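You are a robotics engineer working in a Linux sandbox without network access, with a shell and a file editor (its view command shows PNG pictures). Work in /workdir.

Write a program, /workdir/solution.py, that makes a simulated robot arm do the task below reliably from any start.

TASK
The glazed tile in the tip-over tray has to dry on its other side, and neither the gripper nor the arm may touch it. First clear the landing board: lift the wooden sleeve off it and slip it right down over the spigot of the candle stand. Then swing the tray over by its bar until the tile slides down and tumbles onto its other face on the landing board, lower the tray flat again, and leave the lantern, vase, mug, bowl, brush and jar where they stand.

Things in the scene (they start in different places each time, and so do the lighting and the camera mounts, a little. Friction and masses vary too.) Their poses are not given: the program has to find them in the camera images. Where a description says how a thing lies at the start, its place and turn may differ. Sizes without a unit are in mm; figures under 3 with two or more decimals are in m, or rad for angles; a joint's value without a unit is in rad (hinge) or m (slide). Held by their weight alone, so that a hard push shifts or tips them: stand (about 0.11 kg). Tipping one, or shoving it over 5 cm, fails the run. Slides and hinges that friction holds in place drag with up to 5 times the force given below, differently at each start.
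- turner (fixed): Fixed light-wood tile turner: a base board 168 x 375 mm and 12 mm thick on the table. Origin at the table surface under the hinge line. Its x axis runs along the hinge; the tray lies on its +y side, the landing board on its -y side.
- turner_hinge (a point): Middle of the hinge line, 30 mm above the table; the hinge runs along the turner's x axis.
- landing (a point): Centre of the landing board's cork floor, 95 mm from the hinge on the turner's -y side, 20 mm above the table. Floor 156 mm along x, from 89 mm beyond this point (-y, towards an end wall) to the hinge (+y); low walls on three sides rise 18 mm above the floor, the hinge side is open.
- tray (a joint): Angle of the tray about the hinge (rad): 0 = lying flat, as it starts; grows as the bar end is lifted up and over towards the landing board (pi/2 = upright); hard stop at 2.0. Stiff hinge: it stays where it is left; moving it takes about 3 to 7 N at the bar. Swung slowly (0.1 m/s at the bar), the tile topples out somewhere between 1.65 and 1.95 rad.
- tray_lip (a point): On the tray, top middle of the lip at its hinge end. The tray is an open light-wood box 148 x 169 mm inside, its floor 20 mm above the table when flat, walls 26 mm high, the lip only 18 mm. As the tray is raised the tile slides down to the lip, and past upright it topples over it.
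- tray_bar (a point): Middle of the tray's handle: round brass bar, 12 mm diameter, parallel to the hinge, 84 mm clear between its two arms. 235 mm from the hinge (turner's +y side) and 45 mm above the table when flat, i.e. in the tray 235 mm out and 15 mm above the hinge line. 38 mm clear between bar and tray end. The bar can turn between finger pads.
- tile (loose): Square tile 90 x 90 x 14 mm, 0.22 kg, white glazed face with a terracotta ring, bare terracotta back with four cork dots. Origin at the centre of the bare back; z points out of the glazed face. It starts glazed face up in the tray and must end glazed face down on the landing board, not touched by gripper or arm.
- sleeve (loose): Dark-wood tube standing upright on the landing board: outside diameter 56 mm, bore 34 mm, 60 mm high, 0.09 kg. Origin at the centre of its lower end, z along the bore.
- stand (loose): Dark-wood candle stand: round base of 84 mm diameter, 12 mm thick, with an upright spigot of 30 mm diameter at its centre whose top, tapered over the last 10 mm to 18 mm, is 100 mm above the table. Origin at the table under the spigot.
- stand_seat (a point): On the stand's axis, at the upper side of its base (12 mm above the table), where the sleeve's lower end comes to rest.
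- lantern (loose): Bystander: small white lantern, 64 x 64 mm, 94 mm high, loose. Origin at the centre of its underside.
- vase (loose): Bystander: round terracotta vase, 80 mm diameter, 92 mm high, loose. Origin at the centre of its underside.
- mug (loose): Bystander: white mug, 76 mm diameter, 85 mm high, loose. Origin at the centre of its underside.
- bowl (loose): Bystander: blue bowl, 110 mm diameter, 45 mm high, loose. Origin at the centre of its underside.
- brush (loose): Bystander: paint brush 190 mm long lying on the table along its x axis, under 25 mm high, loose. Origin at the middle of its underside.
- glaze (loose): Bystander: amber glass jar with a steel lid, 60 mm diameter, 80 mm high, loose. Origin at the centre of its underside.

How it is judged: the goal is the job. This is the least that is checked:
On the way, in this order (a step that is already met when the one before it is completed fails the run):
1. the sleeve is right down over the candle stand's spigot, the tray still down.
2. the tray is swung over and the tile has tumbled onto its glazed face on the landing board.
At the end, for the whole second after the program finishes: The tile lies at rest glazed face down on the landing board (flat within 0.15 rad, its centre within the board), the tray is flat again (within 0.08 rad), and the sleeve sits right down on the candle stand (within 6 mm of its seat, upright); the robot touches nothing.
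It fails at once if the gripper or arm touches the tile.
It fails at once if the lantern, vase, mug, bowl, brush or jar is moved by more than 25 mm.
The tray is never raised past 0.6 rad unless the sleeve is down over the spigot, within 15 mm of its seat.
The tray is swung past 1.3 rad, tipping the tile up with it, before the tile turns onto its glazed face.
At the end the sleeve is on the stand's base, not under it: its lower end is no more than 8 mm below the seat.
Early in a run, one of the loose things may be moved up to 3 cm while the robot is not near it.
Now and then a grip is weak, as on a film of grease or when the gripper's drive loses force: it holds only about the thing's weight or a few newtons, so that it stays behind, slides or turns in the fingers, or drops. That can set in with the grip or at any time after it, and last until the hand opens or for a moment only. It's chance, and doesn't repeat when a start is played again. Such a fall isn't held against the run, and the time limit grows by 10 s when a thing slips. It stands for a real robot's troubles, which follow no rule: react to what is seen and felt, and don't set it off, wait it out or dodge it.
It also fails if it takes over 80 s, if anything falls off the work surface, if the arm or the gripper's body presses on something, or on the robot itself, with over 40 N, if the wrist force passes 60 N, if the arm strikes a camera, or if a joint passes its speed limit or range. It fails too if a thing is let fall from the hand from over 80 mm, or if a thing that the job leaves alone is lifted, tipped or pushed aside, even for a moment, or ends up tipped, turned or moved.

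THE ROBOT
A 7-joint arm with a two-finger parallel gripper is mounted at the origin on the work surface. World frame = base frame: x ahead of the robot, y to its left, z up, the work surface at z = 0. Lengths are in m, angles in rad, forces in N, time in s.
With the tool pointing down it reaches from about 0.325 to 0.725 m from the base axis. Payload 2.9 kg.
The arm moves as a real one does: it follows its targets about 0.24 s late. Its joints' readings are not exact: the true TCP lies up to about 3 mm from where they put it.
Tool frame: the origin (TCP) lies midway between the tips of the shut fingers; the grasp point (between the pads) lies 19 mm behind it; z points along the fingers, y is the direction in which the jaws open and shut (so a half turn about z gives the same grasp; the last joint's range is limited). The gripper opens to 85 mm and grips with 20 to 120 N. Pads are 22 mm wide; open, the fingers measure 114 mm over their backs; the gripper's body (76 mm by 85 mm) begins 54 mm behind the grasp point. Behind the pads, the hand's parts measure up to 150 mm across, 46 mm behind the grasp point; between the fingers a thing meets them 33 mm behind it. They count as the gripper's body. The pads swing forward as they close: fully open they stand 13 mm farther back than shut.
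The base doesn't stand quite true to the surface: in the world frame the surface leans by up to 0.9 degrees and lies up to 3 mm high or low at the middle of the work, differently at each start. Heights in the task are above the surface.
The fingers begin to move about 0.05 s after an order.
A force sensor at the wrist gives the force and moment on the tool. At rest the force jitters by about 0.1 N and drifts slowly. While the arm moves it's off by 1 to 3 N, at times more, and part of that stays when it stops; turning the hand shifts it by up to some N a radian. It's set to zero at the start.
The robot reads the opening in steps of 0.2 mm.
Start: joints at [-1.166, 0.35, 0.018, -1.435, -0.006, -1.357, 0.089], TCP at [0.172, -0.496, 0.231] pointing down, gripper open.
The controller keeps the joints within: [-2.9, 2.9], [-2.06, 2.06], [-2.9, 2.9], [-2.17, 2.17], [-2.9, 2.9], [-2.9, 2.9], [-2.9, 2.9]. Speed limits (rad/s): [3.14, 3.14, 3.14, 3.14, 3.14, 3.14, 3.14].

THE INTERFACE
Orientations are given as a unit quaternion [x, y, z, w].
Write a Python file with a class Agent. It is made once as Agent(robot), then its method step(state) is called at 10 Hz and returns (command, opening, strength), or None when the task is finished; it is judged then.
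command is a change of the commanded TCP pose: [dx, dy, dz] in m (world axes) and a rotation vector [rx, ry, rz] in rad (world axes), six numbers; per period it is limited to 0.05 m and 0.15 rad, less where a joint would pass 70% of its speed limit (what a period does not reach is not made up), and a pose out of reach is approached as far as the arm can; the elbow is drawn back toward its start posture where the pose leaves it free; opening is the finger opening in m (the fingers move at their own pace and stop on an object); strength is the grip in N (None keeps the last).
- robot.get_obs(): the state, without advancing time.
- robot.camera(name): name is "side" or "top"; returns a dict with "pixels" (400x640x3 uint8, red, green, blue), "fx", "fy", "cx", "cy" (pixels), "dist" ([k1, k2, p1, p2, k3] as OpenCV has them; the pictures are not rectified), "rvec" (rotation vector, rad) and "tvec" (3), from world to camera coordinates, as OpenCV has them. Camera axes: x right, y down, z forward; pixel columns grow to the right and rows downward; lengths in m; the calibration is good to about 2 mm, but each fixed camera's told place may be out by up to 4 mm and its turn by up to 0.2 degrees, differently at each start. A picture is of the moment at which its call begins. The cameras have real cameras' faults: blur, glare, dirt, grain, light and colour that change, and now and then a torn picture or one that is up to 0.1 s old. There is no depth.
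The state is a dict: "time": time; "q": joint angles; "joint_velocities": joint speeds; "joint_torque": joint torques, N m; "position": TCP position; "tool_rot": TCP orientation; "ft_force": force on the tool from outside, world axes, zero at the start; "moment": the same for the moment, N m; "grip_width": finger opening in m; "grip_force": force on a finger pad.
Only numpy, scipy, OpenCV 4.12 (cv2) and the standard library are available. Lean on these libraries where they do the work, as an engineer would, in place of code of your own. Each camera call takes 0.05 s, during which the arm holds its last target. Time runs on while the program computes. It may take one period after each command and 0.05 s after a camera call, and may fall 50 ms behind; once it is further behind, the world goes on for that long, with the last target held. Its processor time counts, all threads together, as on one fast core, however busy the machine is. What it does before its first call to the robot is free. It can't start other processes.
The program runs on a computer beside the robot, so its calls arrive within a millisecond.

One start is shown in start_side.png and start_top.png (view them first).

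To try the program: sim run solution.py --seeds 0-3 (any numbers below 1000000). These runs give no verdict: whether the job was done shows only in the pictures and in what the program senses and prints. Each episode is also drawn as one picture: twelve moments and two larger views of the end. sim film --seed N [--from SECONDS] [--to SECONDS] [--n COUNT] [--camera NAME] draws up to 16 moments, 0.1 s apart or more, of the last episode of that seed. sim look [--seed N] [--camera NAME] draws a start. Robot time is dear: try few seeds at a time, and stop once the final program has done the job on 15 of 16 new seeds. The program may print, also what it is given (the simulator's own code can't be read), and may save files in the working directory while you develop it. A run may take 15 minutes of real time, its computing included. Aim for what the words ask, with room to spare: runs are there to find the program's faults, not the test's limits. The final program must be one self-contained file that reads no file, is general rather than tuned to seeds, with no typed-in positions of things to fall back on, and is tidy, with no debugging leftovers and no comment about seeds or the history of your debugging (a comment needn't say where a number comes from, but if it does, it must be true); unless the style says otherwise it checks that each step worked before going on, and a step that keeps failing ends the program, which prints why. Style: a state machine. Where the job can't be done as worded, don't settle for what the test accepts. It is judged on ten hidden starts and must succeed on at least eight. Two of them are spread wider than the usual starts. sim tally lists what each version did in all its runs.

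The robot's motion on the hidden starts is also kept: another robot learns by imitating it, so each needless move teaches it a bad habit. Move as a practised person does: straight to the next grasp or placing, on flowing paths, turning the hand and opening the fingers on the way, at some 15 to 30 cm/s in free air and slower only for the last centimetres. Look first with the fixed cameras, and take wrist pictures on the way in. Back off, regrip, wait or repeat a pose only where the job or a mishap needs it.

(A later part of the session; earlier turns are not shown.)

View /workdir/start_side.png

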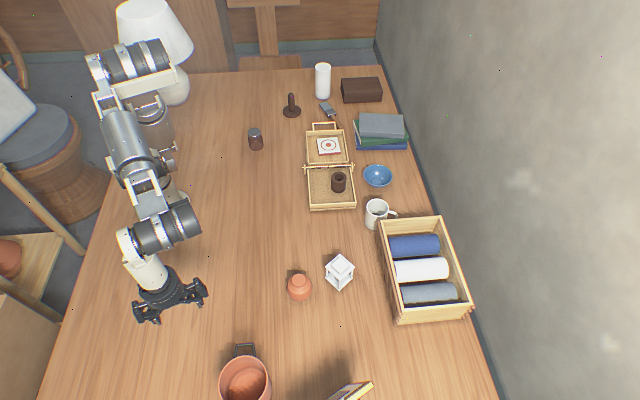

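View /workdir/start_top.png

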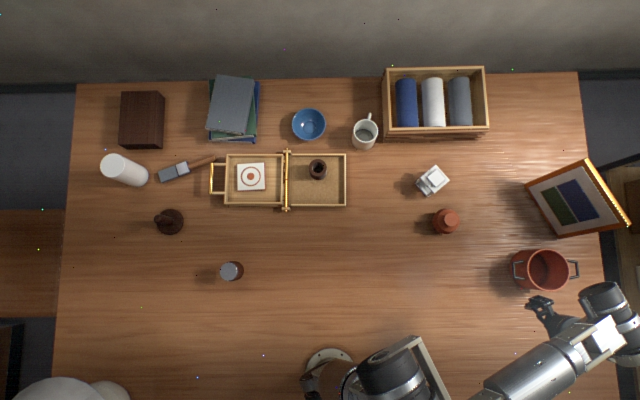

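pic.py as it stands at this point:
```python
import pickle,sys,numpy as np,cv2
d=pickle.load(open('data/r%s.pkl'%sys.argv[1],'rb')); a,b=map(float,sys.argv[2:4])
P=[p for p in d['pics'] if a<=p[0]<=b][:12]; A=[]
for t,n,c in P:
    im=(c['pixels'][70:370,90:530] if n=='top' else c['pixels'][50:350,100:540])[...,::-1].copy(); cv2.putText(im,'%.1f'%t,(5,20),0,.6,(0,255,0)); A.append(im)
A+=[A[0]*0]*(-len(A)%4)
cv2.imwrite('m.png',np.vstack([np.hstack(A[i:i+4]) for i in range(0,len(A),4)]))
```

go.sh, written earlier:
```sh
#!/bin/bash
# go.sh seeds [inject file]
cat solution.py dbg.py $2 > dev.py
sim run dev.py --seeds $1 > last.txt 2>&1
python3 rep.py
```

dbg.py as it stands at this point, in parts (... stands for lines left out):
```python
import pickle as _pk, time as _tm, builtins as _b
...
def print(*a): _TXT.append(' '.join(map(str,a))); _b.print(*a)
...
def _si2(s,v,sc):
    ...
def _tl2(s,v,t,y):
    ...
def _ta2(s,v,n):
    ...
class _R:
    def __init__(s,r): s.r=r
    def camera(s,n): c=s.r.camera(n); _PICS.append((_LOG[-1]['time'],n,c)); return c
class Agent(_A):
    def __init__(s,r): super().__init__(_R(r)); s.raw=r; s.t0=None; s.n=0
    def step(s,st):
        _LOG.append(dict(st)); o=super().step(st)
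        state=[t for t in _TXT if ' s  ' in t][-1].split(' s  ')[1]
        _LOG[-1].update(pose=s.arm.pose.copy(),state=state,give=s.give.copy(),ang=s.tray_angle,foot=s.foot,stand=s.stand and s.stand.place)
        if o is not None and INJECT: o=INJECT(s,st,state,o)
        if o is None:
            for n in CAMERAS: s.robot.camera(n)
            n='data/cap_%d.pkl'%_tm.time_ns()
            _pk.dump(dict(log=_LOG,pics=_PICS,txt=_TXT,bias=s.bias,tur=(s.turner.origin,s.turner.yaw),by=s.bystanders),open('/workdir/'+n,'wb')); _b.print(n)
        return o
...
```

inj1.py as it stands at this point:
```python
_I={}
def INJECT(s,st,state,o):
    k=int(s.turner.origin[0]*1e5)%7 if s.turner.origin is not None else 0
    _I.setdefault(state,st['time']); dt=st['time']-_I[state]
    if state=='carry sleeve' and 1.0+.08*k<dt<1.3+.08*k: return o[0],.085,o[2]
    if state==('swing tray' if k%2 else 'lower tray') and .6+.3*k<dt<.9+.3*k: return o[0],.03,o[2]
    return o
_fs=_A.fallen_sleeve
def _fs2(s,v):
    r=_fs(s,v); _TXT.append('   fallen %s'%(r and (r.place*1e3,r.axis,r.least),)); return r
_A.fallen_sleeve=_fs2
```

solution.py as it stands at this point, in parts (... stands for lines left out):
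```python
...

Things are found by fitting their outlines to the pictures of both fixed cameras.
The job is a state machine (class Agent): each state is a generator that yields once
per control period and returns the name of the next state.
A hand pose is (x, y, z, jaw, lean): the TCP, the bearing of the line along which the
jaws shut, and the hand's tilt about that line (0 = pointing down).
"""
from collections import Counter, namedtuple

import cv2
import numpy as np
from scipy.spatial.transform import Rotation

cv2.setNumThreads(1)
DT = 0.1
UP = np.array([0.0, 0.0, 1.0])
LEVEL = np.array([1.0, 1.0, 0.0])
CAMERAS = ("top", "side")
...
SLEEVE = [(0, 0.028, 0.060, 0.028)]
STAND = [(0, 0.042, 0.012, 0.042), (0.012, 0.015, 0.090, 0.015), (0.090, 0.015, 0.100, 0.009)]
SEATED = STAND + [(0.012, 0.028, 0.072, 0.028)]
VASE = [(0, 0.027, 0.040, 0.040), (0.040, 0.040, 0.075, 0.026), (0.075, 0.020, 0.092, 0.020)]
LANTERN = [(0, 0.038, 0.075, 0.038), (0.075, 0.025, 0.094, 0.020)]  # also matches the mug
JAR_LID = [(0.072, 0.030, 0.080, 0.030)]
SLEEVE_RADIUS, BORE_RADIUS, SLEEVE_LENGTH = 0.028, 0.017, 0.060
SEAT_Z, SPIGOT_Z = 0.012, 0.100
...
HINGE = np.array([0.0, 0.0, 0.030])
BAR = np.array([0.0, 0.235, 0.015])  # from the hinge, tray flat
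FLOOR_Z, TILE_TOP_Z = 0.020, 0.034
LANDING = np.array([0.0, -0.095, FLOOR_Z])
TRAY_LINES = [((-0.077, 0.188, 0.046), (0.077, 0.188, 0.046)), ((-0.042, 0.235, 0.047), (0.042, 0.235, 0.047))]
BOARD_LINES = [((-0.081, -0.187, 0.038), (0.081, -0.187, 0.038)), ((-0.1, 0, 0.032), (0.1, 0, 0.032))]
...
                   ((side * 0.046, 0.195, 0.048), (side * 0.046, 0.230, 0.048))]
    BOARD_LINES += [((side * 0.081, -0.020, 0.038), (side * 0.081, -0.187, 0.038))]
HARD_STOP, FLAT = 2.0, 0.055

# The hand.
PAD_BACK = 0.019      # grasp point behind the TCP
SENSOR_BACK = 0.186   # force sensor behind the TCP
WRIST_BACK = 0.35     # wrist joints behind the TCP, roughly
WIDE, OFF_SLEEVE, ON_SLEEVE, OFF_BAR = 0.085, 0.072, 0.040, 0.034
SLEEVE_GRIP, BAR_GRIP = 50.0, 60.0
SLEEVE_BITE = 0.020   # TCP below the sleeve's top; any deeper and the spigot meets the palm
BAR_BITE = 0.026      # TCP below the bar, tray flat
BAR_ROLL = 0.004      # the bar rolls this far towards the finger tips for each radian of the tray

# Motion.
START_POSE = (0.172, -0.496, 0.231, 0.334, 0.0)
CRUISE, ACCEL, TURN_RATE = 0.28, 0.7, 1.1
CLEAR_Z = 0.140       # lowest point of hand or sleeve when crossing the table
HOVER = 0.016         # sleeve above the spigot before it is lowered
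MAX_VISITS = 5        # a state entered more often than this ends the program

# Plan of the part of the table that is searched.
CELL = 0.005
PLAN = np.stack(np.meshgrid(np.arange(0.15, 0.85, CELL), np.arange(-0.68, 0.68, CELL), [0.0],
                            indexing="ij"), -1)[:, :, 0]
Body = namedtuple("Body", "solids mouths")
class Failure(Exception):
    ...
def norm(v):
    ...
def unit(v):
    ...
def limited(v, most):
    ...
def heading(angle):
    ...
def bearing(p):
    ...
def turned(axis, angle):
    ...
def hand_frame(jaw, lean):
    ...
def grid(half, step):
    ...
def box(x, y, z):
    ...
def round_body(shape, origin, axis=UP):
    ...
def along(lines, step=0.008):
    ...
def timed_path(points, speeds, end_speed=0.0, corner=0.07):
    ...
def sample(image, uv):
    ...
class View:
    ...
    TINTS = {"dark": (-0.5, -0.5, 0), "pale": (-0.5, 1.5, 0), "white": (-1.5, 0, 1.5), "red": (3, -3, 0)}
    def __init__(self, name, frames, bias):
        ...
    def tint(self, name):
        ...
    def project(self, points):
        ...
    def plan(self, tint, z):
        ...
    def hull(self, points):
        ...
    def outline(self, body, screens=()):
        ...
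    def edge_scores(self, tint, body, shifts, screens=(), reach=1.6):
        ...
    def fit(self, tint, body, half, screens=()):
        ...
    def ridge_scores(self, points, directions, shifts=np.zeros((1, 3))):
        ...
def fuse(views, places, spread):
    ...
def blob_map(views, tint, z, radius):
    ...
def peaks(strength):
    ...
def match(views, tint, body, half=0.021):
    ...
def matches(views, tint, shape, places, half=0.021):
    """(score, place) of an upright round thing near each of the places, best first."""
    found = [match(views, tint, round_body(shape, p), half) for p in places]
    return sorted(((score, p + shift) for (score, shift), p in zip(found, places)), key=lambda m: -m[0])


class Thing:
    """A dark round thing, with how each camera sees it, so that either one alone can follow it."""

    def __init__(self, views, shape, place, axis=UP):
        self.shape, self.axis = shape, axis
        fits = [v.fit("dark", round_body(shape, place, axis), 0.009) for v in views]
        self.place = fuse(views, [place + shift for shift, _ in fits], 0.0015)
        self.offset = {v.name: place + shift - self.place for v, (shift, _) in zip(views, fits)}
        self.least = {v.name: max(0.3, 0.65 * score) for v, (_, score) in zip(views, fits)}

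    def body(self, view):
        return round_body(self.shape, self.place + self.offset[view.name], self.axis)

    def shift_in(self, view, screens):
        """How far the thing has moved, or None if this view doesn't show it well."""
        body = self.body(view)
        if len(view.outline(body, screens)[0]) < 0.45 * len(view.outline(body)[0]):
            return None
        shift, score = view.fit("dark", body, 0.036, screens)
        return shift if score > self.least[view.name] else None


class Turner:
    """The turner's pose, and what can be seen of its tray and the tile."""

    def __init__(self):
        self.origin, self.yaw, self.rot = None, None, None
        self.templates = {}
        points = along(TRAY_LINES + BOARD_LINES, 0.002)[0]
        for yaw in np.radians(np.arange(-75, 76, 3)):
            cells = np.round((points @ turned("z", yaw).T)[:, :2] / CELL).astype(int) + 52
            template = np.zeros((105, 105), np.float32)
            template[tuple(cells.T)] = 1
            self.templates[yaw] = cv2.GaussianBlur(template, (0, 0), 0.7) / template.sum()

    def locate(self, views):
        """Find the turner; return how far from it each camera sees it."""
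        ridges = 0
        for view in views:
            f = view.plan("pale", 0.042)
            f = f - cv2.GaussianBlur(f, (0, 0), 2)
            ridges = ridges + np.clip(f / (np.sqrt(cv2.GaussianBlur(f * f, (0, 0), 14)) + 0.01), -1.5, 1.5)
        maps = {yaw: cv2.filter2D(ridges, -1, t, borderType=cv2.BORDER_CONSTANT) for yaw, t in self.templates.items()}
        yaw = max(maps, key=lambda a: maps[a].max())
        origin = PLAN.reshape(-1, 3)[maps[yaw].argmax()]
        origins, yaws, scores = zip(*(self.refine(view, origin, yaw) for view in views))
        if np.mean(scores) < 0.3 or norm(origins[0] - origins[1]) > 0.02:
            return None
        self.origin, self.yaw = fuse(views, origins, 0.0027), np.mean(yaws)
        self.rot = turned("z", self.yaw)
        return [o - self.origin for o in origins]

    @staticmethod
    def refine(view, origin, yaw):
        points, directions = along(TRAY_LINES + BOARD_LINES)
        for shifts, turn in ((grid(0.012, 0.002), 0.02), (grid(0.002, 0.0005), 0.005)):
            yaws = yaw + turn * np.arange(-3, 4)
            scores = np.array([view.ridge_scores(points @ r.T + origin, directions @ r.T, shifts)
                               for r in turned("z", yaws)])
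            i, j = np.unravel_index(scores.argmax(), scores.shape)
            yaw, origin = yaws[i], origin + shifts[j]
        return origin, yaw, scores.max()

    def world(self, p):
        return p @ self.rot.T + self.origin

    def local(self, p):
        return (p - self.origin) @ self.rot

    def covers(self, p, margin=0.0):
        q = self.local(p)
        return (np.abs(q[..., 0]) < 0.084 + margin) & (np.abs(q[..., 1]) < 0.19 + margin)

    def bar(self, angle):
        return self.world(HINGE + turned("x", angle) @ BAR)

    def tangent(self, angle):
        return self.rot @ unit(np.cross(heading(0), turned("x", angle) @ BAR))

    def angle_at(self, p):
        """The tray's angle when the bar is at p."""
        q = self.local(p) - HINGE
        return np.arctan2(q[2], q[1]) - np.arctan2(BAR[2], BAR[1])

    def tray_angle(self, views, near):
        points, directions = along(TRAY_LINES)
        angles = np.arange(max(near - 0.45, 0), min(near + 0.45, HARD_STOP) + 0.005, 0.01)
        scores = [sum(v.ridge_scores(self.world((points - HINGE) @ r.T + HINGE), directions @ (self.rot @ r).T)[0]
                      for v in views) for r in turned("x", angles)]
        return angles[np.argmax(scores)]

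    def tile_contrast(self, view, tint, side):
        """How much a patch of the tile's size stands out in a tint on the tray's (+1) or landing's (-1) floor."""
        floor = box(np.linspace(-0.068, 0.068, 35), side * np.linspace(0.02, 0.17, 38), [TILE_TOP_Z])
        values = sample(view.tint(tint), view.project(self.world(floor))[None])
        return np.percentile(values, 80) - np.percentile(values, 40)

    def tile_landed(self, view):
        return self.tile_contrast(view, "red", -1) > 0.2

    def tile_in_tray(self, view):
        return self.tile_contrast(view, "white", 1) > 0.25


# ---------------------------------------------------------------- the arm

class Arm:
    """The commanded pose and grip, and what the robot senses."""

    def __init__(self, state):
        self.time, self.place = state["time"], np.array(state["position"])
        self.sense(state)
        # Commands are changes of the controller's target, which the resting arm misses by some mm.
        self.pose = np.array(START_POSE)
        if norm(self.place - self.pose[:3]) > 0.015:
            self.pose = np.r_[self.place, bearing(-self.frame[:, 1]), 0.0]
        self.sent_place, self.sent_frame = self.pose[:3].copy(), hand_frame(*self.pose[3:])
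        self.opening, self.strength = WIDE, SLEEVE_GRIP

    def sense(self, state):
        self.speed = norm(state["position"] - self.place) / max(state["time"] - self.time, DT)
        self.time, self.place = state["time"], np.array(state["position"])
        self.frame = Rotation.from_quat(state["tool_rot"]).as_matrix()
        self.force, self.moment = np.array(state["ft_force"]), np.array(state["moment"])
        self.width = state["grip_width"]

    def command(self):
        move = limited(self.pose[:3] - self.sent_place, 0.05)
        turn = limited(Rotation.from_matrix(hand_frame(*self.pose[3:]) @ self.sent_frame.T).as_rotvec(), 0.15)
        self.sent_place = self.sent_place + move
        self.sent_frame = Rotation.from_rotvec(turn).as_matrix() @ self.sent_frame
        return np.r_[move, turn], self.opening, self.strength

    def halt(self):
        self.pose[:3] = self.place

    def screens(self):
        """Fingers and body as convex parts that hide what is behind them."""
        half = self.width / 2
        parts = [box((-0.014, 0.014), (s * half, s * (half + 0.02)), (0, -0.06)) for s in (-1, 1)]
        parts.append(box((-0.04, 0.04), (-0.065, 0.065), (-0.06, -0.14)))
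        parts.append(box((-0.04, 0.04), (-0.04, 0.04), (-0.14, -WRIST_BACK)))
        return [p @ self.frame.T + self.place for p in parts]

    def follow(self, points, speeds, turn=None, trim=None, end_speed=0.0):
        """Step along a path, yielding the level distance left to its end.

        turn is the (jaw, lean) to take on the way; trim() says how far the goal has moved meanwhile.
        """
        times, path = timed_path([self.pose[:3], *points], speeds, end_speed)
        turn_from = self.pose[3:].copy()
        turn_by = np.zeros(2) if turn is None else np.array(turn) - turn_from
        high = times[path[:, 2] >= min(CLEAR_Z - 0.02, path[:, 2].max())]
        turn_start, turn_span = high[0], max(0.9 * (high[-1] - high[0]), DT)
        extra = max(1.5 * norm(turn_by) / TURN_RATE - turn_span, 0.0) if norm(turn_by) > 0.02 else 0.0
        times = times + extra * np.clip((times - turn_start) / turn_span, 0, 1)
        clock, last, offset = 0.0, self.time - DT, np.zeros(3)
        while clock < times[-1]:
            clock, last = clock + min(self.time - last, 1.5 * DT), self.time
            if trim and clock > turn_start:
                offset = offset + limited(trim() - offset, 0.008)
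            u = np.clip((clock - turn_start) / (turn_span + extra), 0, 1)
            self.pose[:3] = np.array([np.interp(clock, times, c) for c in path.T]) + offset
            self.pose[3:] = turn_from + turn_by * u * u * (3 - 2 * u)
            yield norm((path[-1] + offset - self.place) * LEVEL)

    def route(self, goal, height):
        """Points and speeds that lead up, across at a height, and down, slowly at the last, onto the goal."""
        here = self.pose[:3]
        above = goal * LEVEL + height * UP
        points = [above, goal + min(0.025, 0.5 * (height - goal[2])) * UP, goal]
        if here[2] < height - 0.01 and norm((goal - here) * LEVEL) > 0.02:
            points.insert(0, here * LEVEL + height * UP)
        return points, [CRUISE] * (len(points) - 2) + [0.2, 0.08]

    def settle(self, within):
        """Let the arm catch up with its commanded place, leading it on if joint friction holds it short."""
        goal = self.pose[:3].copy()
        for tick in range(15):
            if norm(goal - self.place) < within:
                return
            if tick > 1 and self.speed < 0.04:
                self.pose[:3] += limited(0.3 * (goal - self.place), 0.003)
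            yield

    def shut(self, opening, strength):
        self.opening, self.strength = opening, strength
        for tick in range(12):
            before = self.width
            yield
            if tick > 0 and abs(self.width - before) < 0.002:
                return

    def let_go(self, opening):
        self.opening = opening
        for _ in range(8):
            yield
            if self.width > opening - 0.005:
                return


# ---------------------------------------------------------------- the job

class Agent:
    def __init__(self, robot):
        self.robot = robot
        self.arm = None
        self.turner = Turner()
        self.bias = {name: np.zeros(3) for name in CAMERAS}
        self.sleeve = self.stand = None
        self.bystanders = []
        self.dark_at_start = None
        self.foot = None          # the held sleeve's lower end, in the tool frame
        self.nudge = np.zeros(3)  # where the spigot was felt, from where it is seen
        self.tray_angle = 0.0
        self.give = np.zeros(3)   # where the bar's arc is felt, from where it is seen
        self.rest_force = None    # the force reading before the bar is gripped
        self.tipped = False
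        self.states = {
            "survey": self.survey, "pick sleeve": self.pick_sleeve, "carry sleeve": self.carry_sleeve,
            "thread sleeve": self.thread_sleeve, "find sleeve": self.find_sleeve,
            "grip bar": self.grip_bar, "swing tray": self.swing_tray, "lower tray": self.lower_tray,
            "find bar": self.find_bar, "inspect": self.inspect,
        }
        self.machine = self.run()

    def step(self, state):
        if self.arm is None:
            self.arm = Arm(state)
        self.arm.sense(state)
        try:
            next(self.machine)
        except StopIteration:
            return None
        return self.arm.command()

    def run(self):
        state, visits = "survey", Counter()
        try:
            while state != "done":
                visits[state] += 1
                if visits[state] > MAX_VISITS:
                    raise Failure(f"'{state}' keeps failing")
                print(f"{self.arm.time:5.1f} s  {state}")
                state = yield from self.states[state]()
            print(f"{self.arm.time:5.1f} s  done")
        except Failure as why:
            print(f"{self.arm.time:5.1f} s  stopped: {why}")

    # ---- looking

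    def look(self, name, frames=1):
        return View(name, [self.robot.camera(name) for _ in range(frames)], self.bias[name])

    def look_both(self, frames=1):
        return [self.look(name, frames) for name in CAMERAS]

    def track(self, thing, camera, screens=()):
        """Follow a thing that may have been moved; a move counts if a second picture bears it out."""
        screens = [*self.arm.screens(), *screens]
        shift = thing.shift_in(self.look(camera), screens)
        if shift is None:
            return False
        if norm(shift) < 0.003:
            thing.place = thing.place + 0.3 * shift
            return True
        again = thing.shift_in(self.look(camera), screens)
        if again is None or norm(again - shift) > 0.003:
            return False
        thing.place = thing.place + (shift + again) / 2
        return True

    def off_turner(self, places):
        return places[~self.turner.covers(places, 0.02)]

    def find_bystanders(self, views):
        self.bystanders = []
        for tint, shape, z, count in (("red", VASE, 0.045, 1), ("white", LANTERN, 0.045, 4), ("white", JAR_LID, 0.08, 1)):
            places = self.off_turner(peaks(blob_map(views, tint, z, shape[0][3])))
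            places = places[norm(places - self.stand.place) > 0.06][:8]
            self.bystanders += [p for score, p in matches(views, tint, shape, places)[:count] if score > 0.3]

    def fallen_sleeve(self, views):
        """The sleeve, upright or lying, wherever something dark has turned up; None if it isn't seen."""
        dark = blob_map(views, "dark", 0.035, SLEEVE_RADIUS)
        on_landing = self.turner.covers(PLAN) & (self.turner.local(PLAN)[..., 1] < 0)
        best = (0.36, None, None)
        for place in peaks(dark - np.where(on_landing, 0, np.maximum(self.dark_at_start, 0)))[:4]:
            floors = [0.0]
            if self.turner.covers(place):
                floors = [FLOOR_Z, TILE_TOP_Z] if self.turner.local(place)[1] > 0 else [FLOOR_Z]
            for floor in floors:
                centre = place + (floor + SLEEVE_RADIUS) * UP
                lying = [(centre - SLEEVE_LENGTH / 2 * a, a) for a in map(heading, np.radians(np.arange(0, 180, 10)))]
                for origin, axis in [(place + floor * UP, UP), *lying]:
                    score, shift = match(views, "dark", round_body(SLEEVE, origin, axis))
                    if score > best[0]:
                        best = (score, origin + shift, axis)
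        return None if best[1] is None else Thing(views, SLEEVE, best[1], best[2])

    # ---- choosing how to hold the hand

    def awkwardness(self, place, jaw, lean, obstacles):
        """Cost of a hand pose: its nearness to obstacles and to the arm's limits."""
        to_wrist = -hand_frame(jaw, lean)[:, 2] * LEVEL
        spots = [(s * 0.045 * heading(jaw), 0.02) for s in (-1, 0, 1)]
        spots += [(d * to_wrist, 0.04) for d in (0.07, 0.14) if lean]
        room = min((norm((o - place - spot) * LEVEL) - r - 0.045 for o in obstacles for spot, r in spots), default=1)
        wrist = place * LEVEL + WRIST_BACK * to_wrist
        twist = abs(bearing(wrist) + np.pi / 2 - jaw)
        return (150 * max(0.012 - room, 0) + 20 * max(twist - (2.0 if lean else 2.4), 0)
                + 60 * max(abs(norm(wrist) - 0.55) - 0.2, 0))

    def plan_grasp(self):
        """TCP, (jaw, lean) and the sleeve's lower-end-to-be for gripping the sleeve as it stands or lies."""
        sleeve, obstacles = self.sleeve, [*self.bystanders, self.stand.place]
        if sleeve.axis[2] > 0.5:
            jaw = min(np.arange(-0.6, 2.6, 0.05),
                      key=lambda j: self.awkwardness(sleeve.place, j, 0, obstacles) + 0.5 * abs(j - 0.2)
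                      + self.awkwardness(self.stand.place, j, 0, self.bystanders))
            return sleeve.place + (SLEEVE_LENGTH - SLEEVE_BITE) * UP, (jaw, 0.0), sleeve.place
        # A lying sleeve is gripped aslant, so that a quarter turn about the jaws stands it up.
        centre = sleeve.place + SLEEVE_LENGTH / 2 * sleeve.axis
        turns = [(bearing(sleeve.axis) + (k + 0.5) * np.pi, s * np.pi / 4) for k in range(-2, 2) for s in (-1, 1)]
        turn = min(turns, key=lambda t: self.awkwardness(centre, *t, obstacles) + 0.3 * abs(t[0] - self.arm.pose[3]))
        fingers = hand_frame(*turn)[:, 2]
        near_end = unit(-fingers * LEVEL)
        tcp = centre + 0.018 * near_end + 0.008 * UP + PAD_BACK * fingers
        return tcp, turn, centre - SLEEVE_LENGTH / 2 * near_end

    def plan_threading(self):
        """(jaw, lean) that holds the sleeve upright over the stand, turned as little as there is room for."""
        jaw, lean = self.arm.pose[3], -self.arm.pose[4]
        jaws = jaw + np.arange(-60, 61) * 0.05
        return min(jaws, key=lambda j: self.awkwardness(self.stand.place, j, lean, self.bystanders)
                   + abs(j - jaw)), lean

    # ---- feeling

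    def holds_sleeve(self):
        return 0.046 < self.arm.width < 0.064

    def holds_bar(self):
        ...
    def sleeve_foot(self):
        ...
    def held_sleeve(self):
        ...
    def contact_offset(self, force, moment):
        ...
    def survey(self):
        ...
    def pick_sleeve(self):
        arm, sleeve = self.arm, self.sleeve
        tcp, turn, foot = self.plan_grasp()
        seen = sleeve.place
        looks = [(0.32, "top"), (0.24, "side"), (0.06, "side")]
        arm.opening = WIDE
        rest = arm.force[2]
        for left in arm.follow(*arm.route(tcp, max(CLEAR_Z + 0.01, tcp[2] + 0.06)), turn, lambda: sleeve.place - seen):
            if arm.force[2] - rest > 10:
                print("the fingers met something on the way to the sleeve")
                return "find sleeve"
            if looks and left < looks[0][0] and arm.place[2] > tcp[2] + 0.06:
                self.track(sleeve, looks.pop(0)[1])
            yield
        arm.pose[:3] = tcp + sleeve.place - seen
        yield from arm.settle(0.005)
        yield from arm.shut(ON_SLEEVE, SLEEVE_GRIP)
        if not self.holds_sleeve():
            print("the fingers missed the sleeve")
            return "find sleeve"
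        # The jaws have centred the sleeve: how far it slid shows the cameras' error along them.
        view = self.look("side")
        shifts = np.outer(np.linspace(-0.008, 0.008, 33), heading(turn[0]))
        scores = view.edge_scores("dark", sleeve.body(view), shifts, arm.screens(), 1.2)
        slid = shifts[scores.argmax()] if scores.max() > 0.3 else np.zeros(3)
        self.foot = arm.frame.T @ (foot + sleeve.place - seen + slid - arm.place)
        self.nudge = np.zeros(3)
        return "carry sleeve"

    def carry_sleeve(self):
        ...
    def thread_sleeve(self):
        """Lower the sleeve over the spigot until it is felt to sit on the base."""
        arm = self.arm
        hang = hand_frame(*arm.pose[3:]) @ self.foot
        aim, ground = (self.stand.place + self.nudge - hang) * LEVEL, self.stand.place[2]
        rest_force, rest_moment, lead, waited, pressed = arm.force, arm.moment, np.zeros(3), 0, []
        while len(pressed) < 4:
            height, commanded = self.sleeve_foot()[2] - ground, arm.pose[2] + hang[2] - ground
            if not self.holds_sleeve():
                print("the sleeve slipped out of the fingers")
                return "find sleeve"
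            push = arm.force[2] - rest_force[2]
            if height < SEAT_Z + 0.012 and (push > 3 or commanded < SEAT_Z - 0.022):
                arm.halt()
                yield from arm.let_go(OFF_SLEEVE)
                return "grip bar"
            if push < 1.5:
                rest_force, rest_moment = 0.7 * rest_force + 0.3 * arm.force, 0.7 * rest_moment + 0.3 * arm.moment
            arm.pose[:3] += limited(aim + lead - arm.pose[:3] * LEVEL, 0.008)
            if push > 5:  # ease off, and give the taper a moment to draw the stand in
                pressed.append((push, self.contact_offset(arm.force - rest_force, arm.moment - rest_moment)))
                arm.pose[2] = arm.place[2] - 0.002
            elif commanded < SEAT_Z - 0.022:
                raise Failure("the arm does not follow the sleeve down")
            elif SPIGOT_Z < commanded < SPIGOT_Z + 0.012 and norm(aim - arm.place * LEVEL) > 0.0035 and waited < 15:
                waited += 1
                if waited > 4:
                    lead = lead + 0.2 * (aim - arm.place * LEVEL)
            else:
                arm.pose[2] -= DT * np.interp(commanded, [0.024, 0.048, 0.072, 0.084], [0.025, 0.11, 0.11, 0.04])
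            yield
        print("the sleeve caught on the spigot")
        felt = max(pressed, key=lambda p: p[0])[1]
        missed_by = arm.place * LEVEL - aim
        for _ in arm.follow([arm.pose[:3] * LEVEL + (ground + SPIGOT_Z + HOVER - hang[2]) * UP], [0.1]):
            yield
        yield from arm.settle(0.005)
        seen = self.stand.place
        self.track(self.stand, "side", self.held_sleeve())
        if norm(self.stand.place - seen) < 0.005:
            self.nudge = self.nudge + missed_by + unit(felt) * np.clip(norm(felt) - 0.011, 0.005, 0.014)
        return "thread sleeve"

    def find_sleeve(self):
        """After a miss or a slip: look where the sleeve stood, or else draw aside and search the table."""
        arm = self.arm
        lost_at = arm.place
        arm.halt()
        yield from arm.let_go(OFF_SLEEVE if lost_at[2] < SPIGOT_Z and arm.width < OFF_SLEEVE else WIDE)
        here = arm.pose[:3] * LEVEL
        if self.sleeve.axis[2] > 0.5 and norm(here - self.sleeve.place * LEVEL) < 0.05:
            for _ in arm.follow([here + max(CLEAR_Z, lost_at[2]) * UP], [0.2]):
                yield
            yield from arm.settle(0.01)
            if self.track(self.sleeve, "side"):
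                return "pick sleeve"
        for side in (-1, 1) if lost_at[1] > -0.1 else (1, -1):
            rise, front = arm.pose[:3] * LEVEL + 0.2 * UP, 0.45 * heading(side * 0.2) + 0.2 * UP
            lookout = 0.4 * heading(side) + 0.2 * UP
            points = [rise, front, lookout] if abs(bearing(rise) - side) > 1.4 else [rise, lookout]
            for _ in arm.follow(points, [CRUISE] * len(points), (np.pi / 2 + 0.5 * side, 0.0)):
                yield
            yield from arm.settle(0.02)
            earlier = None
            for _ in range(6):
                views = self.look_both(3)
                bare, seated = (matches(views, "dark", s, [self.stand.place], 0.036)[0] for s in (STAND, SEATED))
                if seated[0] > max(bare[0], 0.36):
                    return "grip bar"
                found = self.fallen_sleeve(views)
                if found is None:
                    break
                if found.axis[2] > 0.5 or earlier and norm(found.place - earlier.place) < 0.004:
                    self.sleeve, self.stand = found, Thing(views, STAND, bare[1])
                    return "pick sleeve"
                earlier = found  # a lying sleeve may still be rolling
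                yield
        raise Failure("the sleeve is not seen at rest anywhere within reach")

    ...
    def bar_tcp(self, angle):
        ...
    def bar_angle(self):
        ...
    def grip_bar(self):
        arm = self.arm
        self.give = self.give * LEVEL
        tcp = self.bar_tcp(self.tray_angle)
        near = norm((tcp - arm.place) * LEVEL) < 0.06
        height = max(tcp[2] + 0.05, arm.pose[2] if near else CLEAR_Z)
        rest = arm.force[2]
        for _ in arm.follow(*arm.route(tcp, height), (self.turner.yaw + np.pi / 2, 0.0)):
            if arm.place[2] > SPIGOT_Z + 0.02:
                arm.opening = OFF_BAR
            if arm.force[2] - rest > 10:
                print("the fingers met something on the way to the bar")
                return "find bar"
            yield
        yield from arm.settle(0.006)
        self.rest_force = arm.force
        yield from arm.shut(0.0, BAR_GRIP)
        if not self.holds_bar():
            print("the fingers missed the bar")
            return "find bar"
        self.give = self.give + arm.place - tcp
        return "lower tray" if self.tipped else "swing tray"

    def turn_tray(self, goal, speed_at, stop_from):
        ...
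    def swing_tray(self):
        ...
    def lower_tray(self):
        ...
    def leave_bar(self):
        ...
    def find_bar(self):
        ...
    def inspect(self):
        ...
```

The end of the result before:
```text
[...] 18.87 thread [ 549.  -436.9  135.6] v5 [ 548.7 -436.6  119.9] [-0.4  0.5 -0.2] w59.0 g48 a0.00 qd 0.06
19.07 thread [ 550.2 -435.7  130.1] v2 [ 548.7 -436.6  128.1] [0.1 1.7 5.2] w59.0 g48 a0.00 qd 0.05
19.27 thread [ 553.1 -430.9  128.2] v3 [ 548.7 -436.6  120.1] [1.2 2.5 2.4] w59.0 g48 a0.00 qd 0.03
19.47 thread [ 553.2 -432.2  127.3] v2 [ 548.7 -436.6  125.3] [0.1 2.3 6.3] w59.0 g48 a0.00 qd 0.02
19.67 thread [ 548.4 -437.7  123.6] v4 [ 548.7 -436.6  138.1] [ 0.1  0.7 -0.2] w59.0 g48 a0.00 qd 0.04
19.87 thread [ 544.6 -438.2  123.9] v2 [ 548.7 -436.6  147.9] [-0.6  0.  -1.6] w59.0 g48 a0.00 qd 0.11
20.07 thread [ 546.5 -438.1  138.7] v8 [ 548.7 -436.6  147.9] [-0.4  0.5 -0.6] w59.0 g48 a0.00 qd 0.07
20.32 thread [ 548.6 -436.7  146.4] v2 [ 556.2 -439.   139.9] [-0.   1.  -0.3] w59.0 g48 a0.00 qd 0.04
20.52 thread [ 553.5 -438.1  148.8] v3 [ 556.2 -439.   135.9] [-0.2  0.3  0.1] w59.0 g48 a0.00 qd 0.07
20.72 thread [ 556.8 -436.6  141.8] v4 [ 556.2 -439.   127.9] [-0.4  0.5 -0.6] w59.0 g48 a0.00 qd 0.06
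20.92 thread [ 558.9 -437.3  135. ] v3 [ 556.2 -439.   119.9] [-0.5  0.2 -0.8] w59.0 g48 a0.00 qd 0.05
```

```bash
cd /workdir; cat > t8.py <<'E'
import pickle,glob,numpy as np
from scipy.optimize import least_squares
from scipy.spatial.transform import Rotation
L=pickle.load(open('data/kin.pkl','rb'))
for s in (104,108,109,15,0): L+=pickle.load(open('data/r%d.pkl'%s,'rb'))['log']
Q=np.array([l['q'] for l in L]);P=np.array([l['position'] for l in L]);Z=Rotation.from_quat([l['tool_rot'] for l in L]).as_matrix()[:,:,2]
def d(x): return np.linalg.norm(P-x[0]*Z-[0,0,x[1]],axis=1)
r=least_squares(lambda x:d(x)-np.sqrt(x[2]**2+x[3]**2+2*x[2]*x[3]*np.cos(Q[:,3]+x[4])),[.35,.35,.4,.38,0]);print(r.x,np.std(r.fun),abs(r.fun).max())
x=r.x
for q in(-2.17,-2,-1.9,-.8,-.6,-.3): print(q,np.sqrt(x[2]**2+x[3]**2+2*x[2]*x[3]*np.cos(q+x[4])))
print(Q.min(0),Q.max(0))
E
python3 t8.py; python3 pic.py 104 8 13
```

View /workdir/m.png

```text
[ 0.31490564  0.22739399  0.52870555  0.30559591 -0.11557773] 0.010435188885839684 0.06701978371115747
-2.17 0.40139159929752555
-2 0.453273583565578
-1.9 0.4836153453940695
-0.8 0.7548632082487581
-0.6 0.7853643732569282
-0.3 0.8176516706600073
[-1.20468891 -0.07723862 -0.64463156 -2.16860507 -1.44654672 -2.26978435
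 -1.77708169] [ 0.80573582  1.39573278  1.54651678 -0.20892307  0.71237585 -0.3429171
  2.28164988]
```

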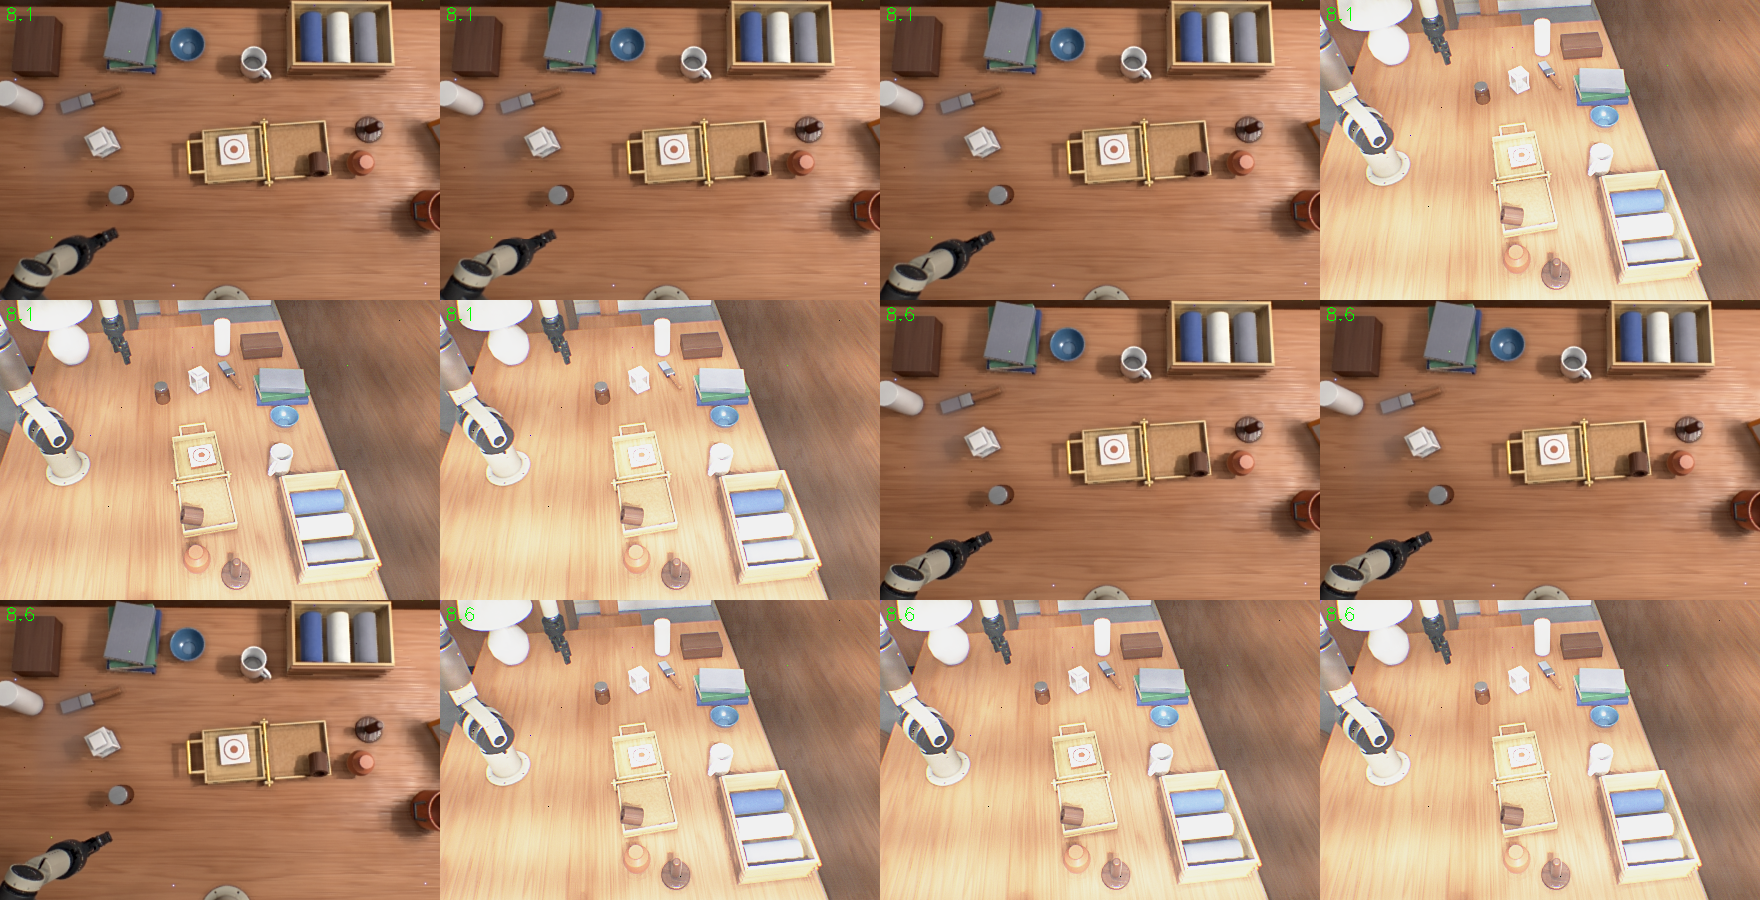

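```bash
cd /workdir; cat > t9.py <<'E'
import pickle,glob,numpy as np
from scipy.optimize import least_squares
from scipy.spatial.transform import Rotation as Ro
np.set_printoptions(precision=3,suppress=True)
L=pickle.load(open('data/kin.pkl','rb'))
for s in (104,108,109,15,0,12): L+=pickle.load(open('data/r%d.pkl'%s,'rb'))['log'][::3]
Q=np.array([l['q'] for l in L]);P=np.array([l['position'] for l in L]);R=Ro.from_quat([l['tool_rot'] for l in L])
import itertools
best=[]
for sg in itertools.product((1,-1),repeat=6):
    sg=(1,)+sg; r=Ro.identity(len(Q)); F=[]
    for i,a in enumerate('zyzyzyz'): r=r*Ro.from_euler(a,sg[i]*Q[:,i]); F.append(r.as_matrix())
    e=r.inv()*R; best.append(((e*e.mean().inv()).magnitude().mean(),sg,F))
e,sg,F=min(best,key=lambda b:b[0]); print(e,sg)
A=np.concatenate([F[i] for i in (0,1,3,4,5)],2).reshape(-1,15)
x=np.linalg.lstsq(A,P.ravel(),rcond=1e-4)[0]; print(x.reshape(-1,3),abs(A@x-P.ravel()).max())
L=pickle.load(open('data/r12.pkl','rb'))['log']; l=min(L,key=lambda l:l['q'][3]); print(l['q'],l['position'])
E
python3 t9.py
```

```text
7.030281995186564e-16 (1, 1, 1, -1, 1, -1, 1)
[[ 0.     0.033  0.228]
 [ 0.     0.033  0.424]
 [ 0.    -0.057  0.193]
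 [ 0.    -0.026  0.193]
 [-0.    -0.026  0.313]] 1.4432899320127035e-15
[-0.399  0.368 -0.121 -1.96   0.061 -0.814  0.817] [ 0.35  -0.241  0.049]
```

```bash
cd /workdir; cat > p6.py <<'E'
exec(open('ed.py').read())
rep("from collections import Counter, namedtuple","from collections import Counter, deque, namedtuple\nfrom itertools import product")
rep("WRIST_BACK = 0.35     # wrist joints behind the TCP, roughly","WRIST_BACK = 0.313    # wrist joint behind the TCP")
rep("CRUISE, ACCEL","SHOULDER = np.array([0.0, 0.0, 0.228])\nWRIST_REACH = (0.42, 0.78)  # from the shoulder, with the elbow clear of its limits\nCRUISE, ACCEL")
rep('''        self.opening, self.strength = WIDE, SLEEVE_GRIP
''','''        self.recent = deque(maxlen=8)
        self.opening, self.strength = WIDE, SLEEVE_GRIP
''')
rep('''    def command(self):
''','''    def resync(self):
        """The controller drops what it can't reach: notice when the free arm is off its recent commands."""
        places, frames = zip(*self.recent)
        off = self.place - np.clip(self.place, np.min(places, 0) - 0.01, np.max(places, 0) + 0.01)
        twist = min(Rotation.from_matrix(self.frame @ np.transpose(frames, (0, 2, 1))).as_rotvec(), key=norm)
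        twist = twist - limited(twist, 0.03 if np.allclose(frames[0], frames[-1], atol=0.01) else 0.12)
        self.sent_place = self.sent_place + 0.25 * off
        self.sent_frame = Rotation.from_rotvec(0.25 * twist).as_matrix() @ self.sent_frame

    def command(self):
        self.recent.append((self.pose[:3].copy(), hand_frame(*self.pose[3:])))
        if norm(self.force) < 6:
            self.resync()
''')
rep('''        """Let the arm catch up with its commanded place, leading it on if joint friction holds it short."""''',
'''        """Let the arm catch up, leading it on if joint friction holds it short; return whether it got near."""''')
rep('''            if norm(goal - self.place) < within:
                return
''','''            if norm(goal - self.place) < within:
                break
''')
rep('''limited(0.3 * (goal - self.place), 0.003)
            yield
''','''limited(0.3 * (goal - self.place), 0.003)
            yield
        return norm(goal - self.place) < 2 * within
''')
rep('''        return shift if score > self.least[view.name] else None
''','''        stay, stay_score = view.fit("dark", body, 0.0, screens)
        if stay_score > 0.85 * score:
            shift, score = stay, stay_score
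        return shift if score > self.least[view.name] else None
''')
a=s.index("    def fallen_sleeve"); b=s.index("    # ---- feeling")
s=s[:a]+'''    def fallen_sleeve(self, views, lost_at):
        """The sleeve, upright or lying, wherever something dark has turned up; None if it isn't seen."""
        def best_of(poses, half):
            found = [(match(views, "dark", round_body(SLEEVE, c - SLEEVE_LENGTH / 2 * a, a), half), c, a)
                     for c, a in poses]
            (score, shift), centre, axis = max(found, key=lambda f: f[0][0])
            return score, centre + shift, axis

        dark = blob_map(views, "dark", 0.035, SLEEVE_RADIUS)
        on_landing = self.turner.covers(PLAN) & (self.turner.local(PLAN)[..., 1] < 0)
        places = peaks(dark - np.where(on_landing, 0, np.maximum(self.dark_at_start, 0)))
        places = [p for p in places if all(norm(p - other) > 0.045 for other in [*self.bystanders, self.stand.place])]
        candidates = []
        for place in places[:4]:
            floors = [0.0]
            if self.turner.covers(place):
                floors = [FLOOR_Z, TILE_TOP_Z] if self.turner.local(place)[1] > 0 else [FLOOR_Z]
            poses = [(place + (z + SLEEVE_LENGTH / 2) * UP, UP) for z in floors]
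            poses += [(place + (z + SLEEVE_RADIUS) * UP, heading(a)) for z in floors for a in np.arange(0, np.pi, 0.2)]
            candidates.append(best_of(poses, 0.021))
        if not candidates:
            return None
        score, centre, axis = max(candidates, key=lambda c: c[0] - 0.3 * norm((c[1] - lost_at) * LEVEL))
        if axis is not UP:  # one end may rest on a wall
            score, centre, axis = best_of(
                [(centre + SLEEVE_LENGTH / 2 * abs(np.sin(pitch)) * UP, unit(heading(bearing(axis) + a) + pitch * UP))
                 for a, pitch in product(np.linspace(-0.3, 0.3, 7), (0, -0.3, 0.3))], 0.009)
        return Thing(views, SLEEVE, centre - SLEEVE_LENGTH / 2 * axis, axis) if score > 0.36 else None

    # ---- choosing how to hold the hand

    def awkwardness(self, place, jaw, lean, obstacles):
        """Cost of a hand pose: its nearness to obstacles, to the table's cluttered ends and to the arm's limits."""
        back = -hand_frame(jaw, lean)[:, 2]
        spots = [(s * 0.045 * heading(jaw), 0.02) for s in (-1, 0, 1)]
        spots += [(d * back, 0.04) for d in (0.07, 0.14) if lean]
        room = min((norm((o - place - spot) * LEVEL) - r - 0.045 for o in obstacles for spot, r in spots), default=1)
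        wrist = place + WRIST_BACK * back
        reach, twist = norm(wrist - SHOULDER), abs(bearing(wrist) + np.pi / 2 - jaw)
        return (150 * max(0.012 - room, 0) + 20 * max(abs(wrist[1]) - 0.5, 0)
                + 20 * max(twist - (2.0 if lean else 2.4), 0) + 100 * abs(reach - np.clip(reach, *WRIST_REACH)))

    def plan_grasp(self):
        """For the sleeve as it stands or lies: TCP, (jaw, lean), its lower end and the lean that holds it upright."""
        sleeve, obstacles = self.sleeve, [*self.bystanders, self.stand.place]
        if sleeve.axis is UP:
            tcp = sleeve.place + (SLEEVE_LENGTH - SLEEVE_BITE) * UP
            jaw = min(np.arange(-0.6, 2.6, 0.05),
                      key=lambda j: self.awkwardness(tcp, j, 0, obstacles) + 0.5 * abs(j - 0.2)
                      + self.awkwardness(self.stand.place, j, 0, self.bystanders))
            return tcp, (jaw, 0.0), sleeve.place, 0.0
        # A lying sleeve is gripped aslant near one end, so that a turn about the jaws stands it up.
        centre = sleeve.place + SLEEVE_LENGTH / 2 * sleeve.axis
        options = []
        for half_turns, side, slant in product(range(-2, 2), (-1, 1), (0.8, 0.65, 0.5)):
            jaw = bearing(sleeve.axis) + (half_turns + 0.5) * np.pi
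            near_end = sleeve.axis * np.sign(sleeve.axis @ heading(jaw - side * np.pi / 2))
            lean = side * (slant - np.arcsin(near_end[2]))
            tcp = centre + 0.018 * near_end + 0.008 * UP + PAD_BACK * hand_frame(jaw, lean)[:, 2]
            cost = self.awkwardness(tcp, jaw, lean, obstacles) + 0.3 * abs(jaw - self.arm.pose[3]) - 2 * slant
            options.append((cost, tcp, (jaw, lean), centre - SLEEVE_LENGTH / 2 * near_end, side * (slant - np.pi / 2)))
        return min(options, key=lambda o: o[0])[1:]

    def plan_threading(self):
        """(jaw, lean) that holds the sleeve upright over the stand, turned as little as there is room for."""
        jaw, tcp = self.arm.pose[3], self.stand.place + SLEEVE_LENGTH * UP
        return min(jaw + np.arange(-60, 61) * 0.05, key=lambda j: abs(j - jaw)
                   + self.awkwardness(tcp, j, self.upright_lean, self.bystanders)), self.upright_lean

'''+s[b:]
rep("        self.nudge = np.zeros(3)  #","        self.upright_lean = 0.0   # the hand's lean at which the held sleeve is upright\n        self.nudge = np.zeros(3)  #")
rep("tcp, turn, foot = self.plan_grasp()","tcp, turn, foot, self.upright_lean = self.plan_grasp()")
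rep("        rest = arm.force[2]\n","        rest = arm.force\n",2)
rep("arm.force[2] - rest > 10","norm(arm.force - rest) > 10",2)
rep('''        yield from arm.settle(0.005)
        yield from arm.shut(ON_SLEEVE, SLEEVE_GRIP)
        if not self.holds_sleeve():
            print("the fingers missed the sleeve")
''','''        if not (yield from arm.settle(0.005)):
            print("the hand does not get down to the sleeve")
            return "find sleeve"
        yield from arm.shut(ON_SLEEVE, SLEEVE_GRIP)
        if not self.holds_sleeve():
            print("the fingers did not close squarely on the sleeve")
''')
rep("0.046 < self.arm.width < 0.064","0.046 < self.arm.width < 0.0575")
rep("self.sleeve.axis[2] > 0.5 and","self.sleeve.axis is UP and")
rep("found.axis[2] > 0.5 or","found.axis is UP or")
rep("self.fallen_sleeve(views)","self.fallen_sleeve(views, lost_at)")
open('solution.py','w').write(s)
s=open('dbg.py').read()
s=s.replace("pics=_PICS,","pics=_PICS[:6]+_PICS[6:][-40:],")
open('dbg.py','w').write(s)
s=open('inj1.py').read()
s=s.replace("(s,v)","(s,v,l)").replace("_TXT.append(","print(").replace("(r.place*1e3,r.axis,r.least)","(r.place*1e3,r.axis*100,[round(float(x),2) for x in r.least.values()])")
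open('inj1.py','w').write(s)
E
python3 p6.py; ./go.sh 104,105,107,110,111,112 inj1.py;
```

```text
seed 104: ran (38.99 s, 0.49 s of it while the program computed)
  peaks : {'wrist_N': 42.45, 'joint_speed': 0.42}
    0.0 s  survey | 0.0 s  pick sleeve | t1.4 track sleeve top [ 0.  -0.5] | t1.8 track sleeve side [-0.5  0. ] | t2.4 track sleeve side [-0.5  0.5] | 3.7 s  carry sleeve | t3.7 track stand top [-21.  -14.5] | t3.7 track stand top [-21. -14.] | the sleeve slipped out of the fingers | 4.8 s  find sleeve | fallen (array([ 456.4, -271.9,   48.6]), array([-94.8,  13.5,  28.7]), [0.34, 0.38]) | fallen (array([ 456.9, -271.9,   48.7]), array([-94.8,  13.5,  28.7]), [0.35, 0.38]) | 8.4 s  pick sleeve | t10.5 track sleeve top [ 0.5 -0.5] | t10.8 track sleeve side [-0.5  0. ] | t11.4 track sleeve side [-0.5  0.5] | 12.7 s  carry sleeve | t12.7 track stand top [0. 0.] | t13.7 track stand side [0.  0.5] | t15.2 track stand side [0. 1.] | 16.5 s  thread sleeve | 19.2 s  grip bar | 23.7 s  swing tray | tile red side 0.36 | 27.7 s  lower tray | the bar slipped out of the fingers | 28.6 s  find bar | tray seen 1.56 near 1.76 | 29.4 s  grip bar | the fingers missed the bar | 31.1 s  find bar | tray seen 1.72 near 1.56 | 32.1 s  grip bar | 33.7 s  lower tray | 36.6 s  inspect | tray seen 0.00 near -0.01 | tile red top 0.49 | 37.5 s  done
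    thread: end z 35.2 foot [-25.6  -0.6  20.2] jaw 0.18 stand [ 54.  -44.1] Fmax high [1.  0.8 1.2] Fmax [1.  2.5 7.3]
    swing tray give [0.1 1.3 1. ] [ 0.1  1.1 -0.7] ang 1.97 Fmax 16    lower tray give [ 0.1  1.2 -0.8] [0.9 0.7 5.4] ang -0.00 Fmax 31
seed 105: ran (47.96 s, 0.86 s of it while the program computed)
  peaks : {'wrist_N': 30.45, 'joint_speed': 0.65}
    0.0 s  survey | 0.0 s  pick sleeve | t2.5 track sleeve top [0. 0.] | t2.9 track sleeve side [ 0.  -0.5] | t3.5 track sleeve side [0. 0.] | 4.8 s  carry sleeve | t4.8 track stand top [11.5 23.5] | t4.8 track stand top [11.5 23.5] | the sleeve slipped out of the fingers | 6.2 s  find sleeve | fallen (array([ 667.2, -176.7,   27.6]), array([-50.5,  86.3,   0. ]), [0.38, 0.34]) | fallen (array([ 667.2, -176.6,   27.8]), array([-50.5,  86.3,   0. ]), [0.37, 0.34]) | 9.4 s  pick sleeve | t10.8 track sleeve top [0. 0.] | t11.2 track sleeve side [ 0.  -0.5] | t11.9 track sleeve side [ 0.  -0.5] | the fingers did not close squarely on the sleeve | 14.1 s  find sleeve | fallen (array([ 631.2, -167.8,   27.4]), array([100.,   0.,   0.]), [0.3, 0.3]) | fallen (array([ 631.2, -167.8,   27.4]), array([100.,   0.,   0.]), [0.3, 0.3]) | 18.3 s  pick sleeve | t20.4 track sleeve top [0. 0.] | t20.8 track sleeve side [0. 0.] | t21.4 track sleeve side [0.  0.5] | 23.6 s  carry sleeve | t23.6 track stand top None | t23.8 track stand side [-11.5 -22. ] | t23.8 track stand side [-12.  -22.5] | t25.6 track stand side [0.5 0. ] | 26.8 s  thread sleeve | 30.3 s  grip bar | 34.8 s  swing tray | tile red side 0.41 | 38.8 s  lower tray | the bar slipped out of the fingers | 40.9 s  find bar | tray seen 0.64 near 0.80 | 41.8 s  grip bar | 43.9 s  lower tray | 45.6 s  inspect | tray seen 0.00 near -0.00 | tile red top 0.42 | 46.5 s  done
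    thread: end z 47.2 foot [25.4 -1.7 20.2] jaw 2.22 stand [ 57.9 -26.5] Fmax high [1.1 0.5 1. ] Fmax [1.3 0.7 4. ]
    swing tray give [-4.2 -1.1 -2. ] [-4.3 -0.4  0.4] ang 1.92 Fmax 28    lower tray give [-4.3 -0.4  0.4] [-6.  -1.6 -2.5] ang 0.00 Fmax 24
seed 107: stopped at 12.17 s: the force at the wrist passed 60 N (12.17 s, 0.35 s of it while the program computed)
  peaks : {'wrist_N': 60.35, 'joint_speed': 0.66}
seed 110: ran (28.52 s, 0.17 s of it while the program computed)
  peaks : {'wrist_N': 28.87, 'joint_speed': 0.41}
    0.0 s  survey | 0.0 s  pick sleeve | t1.6 track sleeve top [0. 0.] | t1.9 track sleeve side [0. 0.] | t2.6 track sleeve side [0. 0.] | 3.9 s  carry sleeve | t3.9 track stand top [ 14.5 -21.5] | t3.9 track stand top [ 14.5 -21.5] | the sleeve slipped out of the fingers | 4.6 s  find sleeve | t5.6 track sleeve side [-2.5 -0.5] | 5.6 s  pick sleeve | t5.6 track sleeve top None | t5.8 track sleeve side [-2.5  0. ] | t5.9 track sleeve side [-2.5 -0.5] | 7.2 s  carry sleeve | t7.2 track stand top [-1.  1.] | t9.5 track stand side None | t9.9 track stand side [1.5 2. ] | 10.3 s  thread sleeve | 12.8 s  grip bar | 16.3 s  swing tray | tile red side 0.46 | 20.3 s  lower tray | the bar slipped out of the fingers | 21.1 s  find bar | tray seen 1.59 near 1.75 | 21.9 s  grip bar | 23.3 s  lower tray | 26.1 s  inspect | tray seen 0.00 near -0.02 | tile red top 0.40 | 27.0 s  done
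    thread: end z 52.3 foot [-0.4  2.6 41.7] jaw 0.20 stand [50.  44.4] Fmax high [0.8 0.7 1.2] Fmax [0.8 0.7 4.1]
    swing tray give [1.  3.8 2.2] [ 1.1  4.2 -1.7] ang 1.96 Fmax 18    lower tray give [ 1.1  4.3 -1.8] [1.2 2.7 7.4] ang -0.01 Fmax 28
seed 111: ran (39.42 s, 0.67 s of it while the program computed)
  peaks : {'wrist_N': 26.06, 'joint_speed': 0.95}
    0.0 s  survey | 0.0 s  pick sleeve | t1.8 track sleeve top [0. 0.] | t2.0 track sleeve side [ 0.  -0.5] | t2.7 track sleeve side [ 0.  -0.5] | 4.2 s  carry sleeve | t4.2 track stand top [-28.5  12.5] | t4.2 track stand top [-28.5  12.5] | the sleeve slipped out of the fingers | 5.6 s  find sleeve | fallen (array([ 625.1, -438.5,   29. ]), array([62.2, 78.3,  0. ]), [0.35, 0.31]) | fallen (array([ 625.5, -438.8,   28.7]), array([62.2, 78.3,  0. ]), [0.36, 0.31]) | 9.3 s  pick sleeve | t12.2 track sleeve top [0. 0.] | t12.5 track sleeve side [-0.5 -0.5] | t13.1 track sleeve side [-0.5  0. ] | 14.5 s  carry sleeve | t14.5 track stand top [-1.  0.] | t14.7 track stand side [ 1.  -0.5] | t16.5 track stand side [0. 0.] | 17.5 s  thread sleeve | the sleeve caught on the spigot | t19.1 track stand side [-0.5 -1. ] | 19.1 s  thread sleeve | 21.5 s  grip bar | 25.7 s  swing tray | tile red side 0.49 | 29.7 s  lower tray | the bar slipped out of the fingers | 31.1 s  find bar | tray seen 1.21 near 1.41 | 31.9 s  grip bar | the fingers met something on the way to the bar | 32.8 s  find bar | tray seen 1.24 near 1.21 | 33.4 s  grip bar | 34.8 s  lower tray | 37.0 s  inspect | tray seen 0.00 near -0.01 | tile red top 0.54 | 37.9 s  done
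    thread: end z 57.3 foot [38.3 -0.2 12.1] jaw 2.47 stand [ 51.5 -43.1] Fmax high [ 1.7  1.9 12. ] Fmax [ 1.7  1.9 12. ]
    swing tray give [-0.4  6.5  1.1] [-0.1  7.9  3. ] ang 1.97 Fmax 21    lower tray give [-0.1  7.9  3. ] [-0.3  6.1  1.1] ang 0.00 Fmax 21
seed 112: ran (14.04 s, 0.24 s of it while the program computed)
  peaks : {'wrist_N': 7.47, 'joint_speed': 0.27}
    0.0 s  survey | 0.0 s  pick sleeve | t1.7 track sleeve top [-1.  0.] | t2.0 track sleeve side [0.5 0. ] | t2.7 track sleeve side [0.5 0.5] | 4.2 s  carry sleeve | t4.2 track stand top [ 7.5 13. ] | t4.2 track stand top [ 7.5 13. ] | t5.3 track stand side [-2.5  2.5] | t5.3 track stand side [-2.5  2. ] | the sleeve slipped out of the fingers | 5.6 s  find sleeve | fallen None | fallen None | 12.3 s  stopped: the sleeve is not seen at rest anywhere within reach

seed 104 drawn, picture: /workdir/pics/film_59_104.png
seed 105 drawn, picture: /workdir/pics/film_59_105.png
seed 107 drawn, picture: /workdir/pics/film_59_107.png
seed 110 drawn, picture: /workdir/pics/film_59_110.png
seed 111 drawn, picture: /workdir/pics/film_59_111.png
seed 112 drawn, picture: /workdir/pics/film_59_112.png
```

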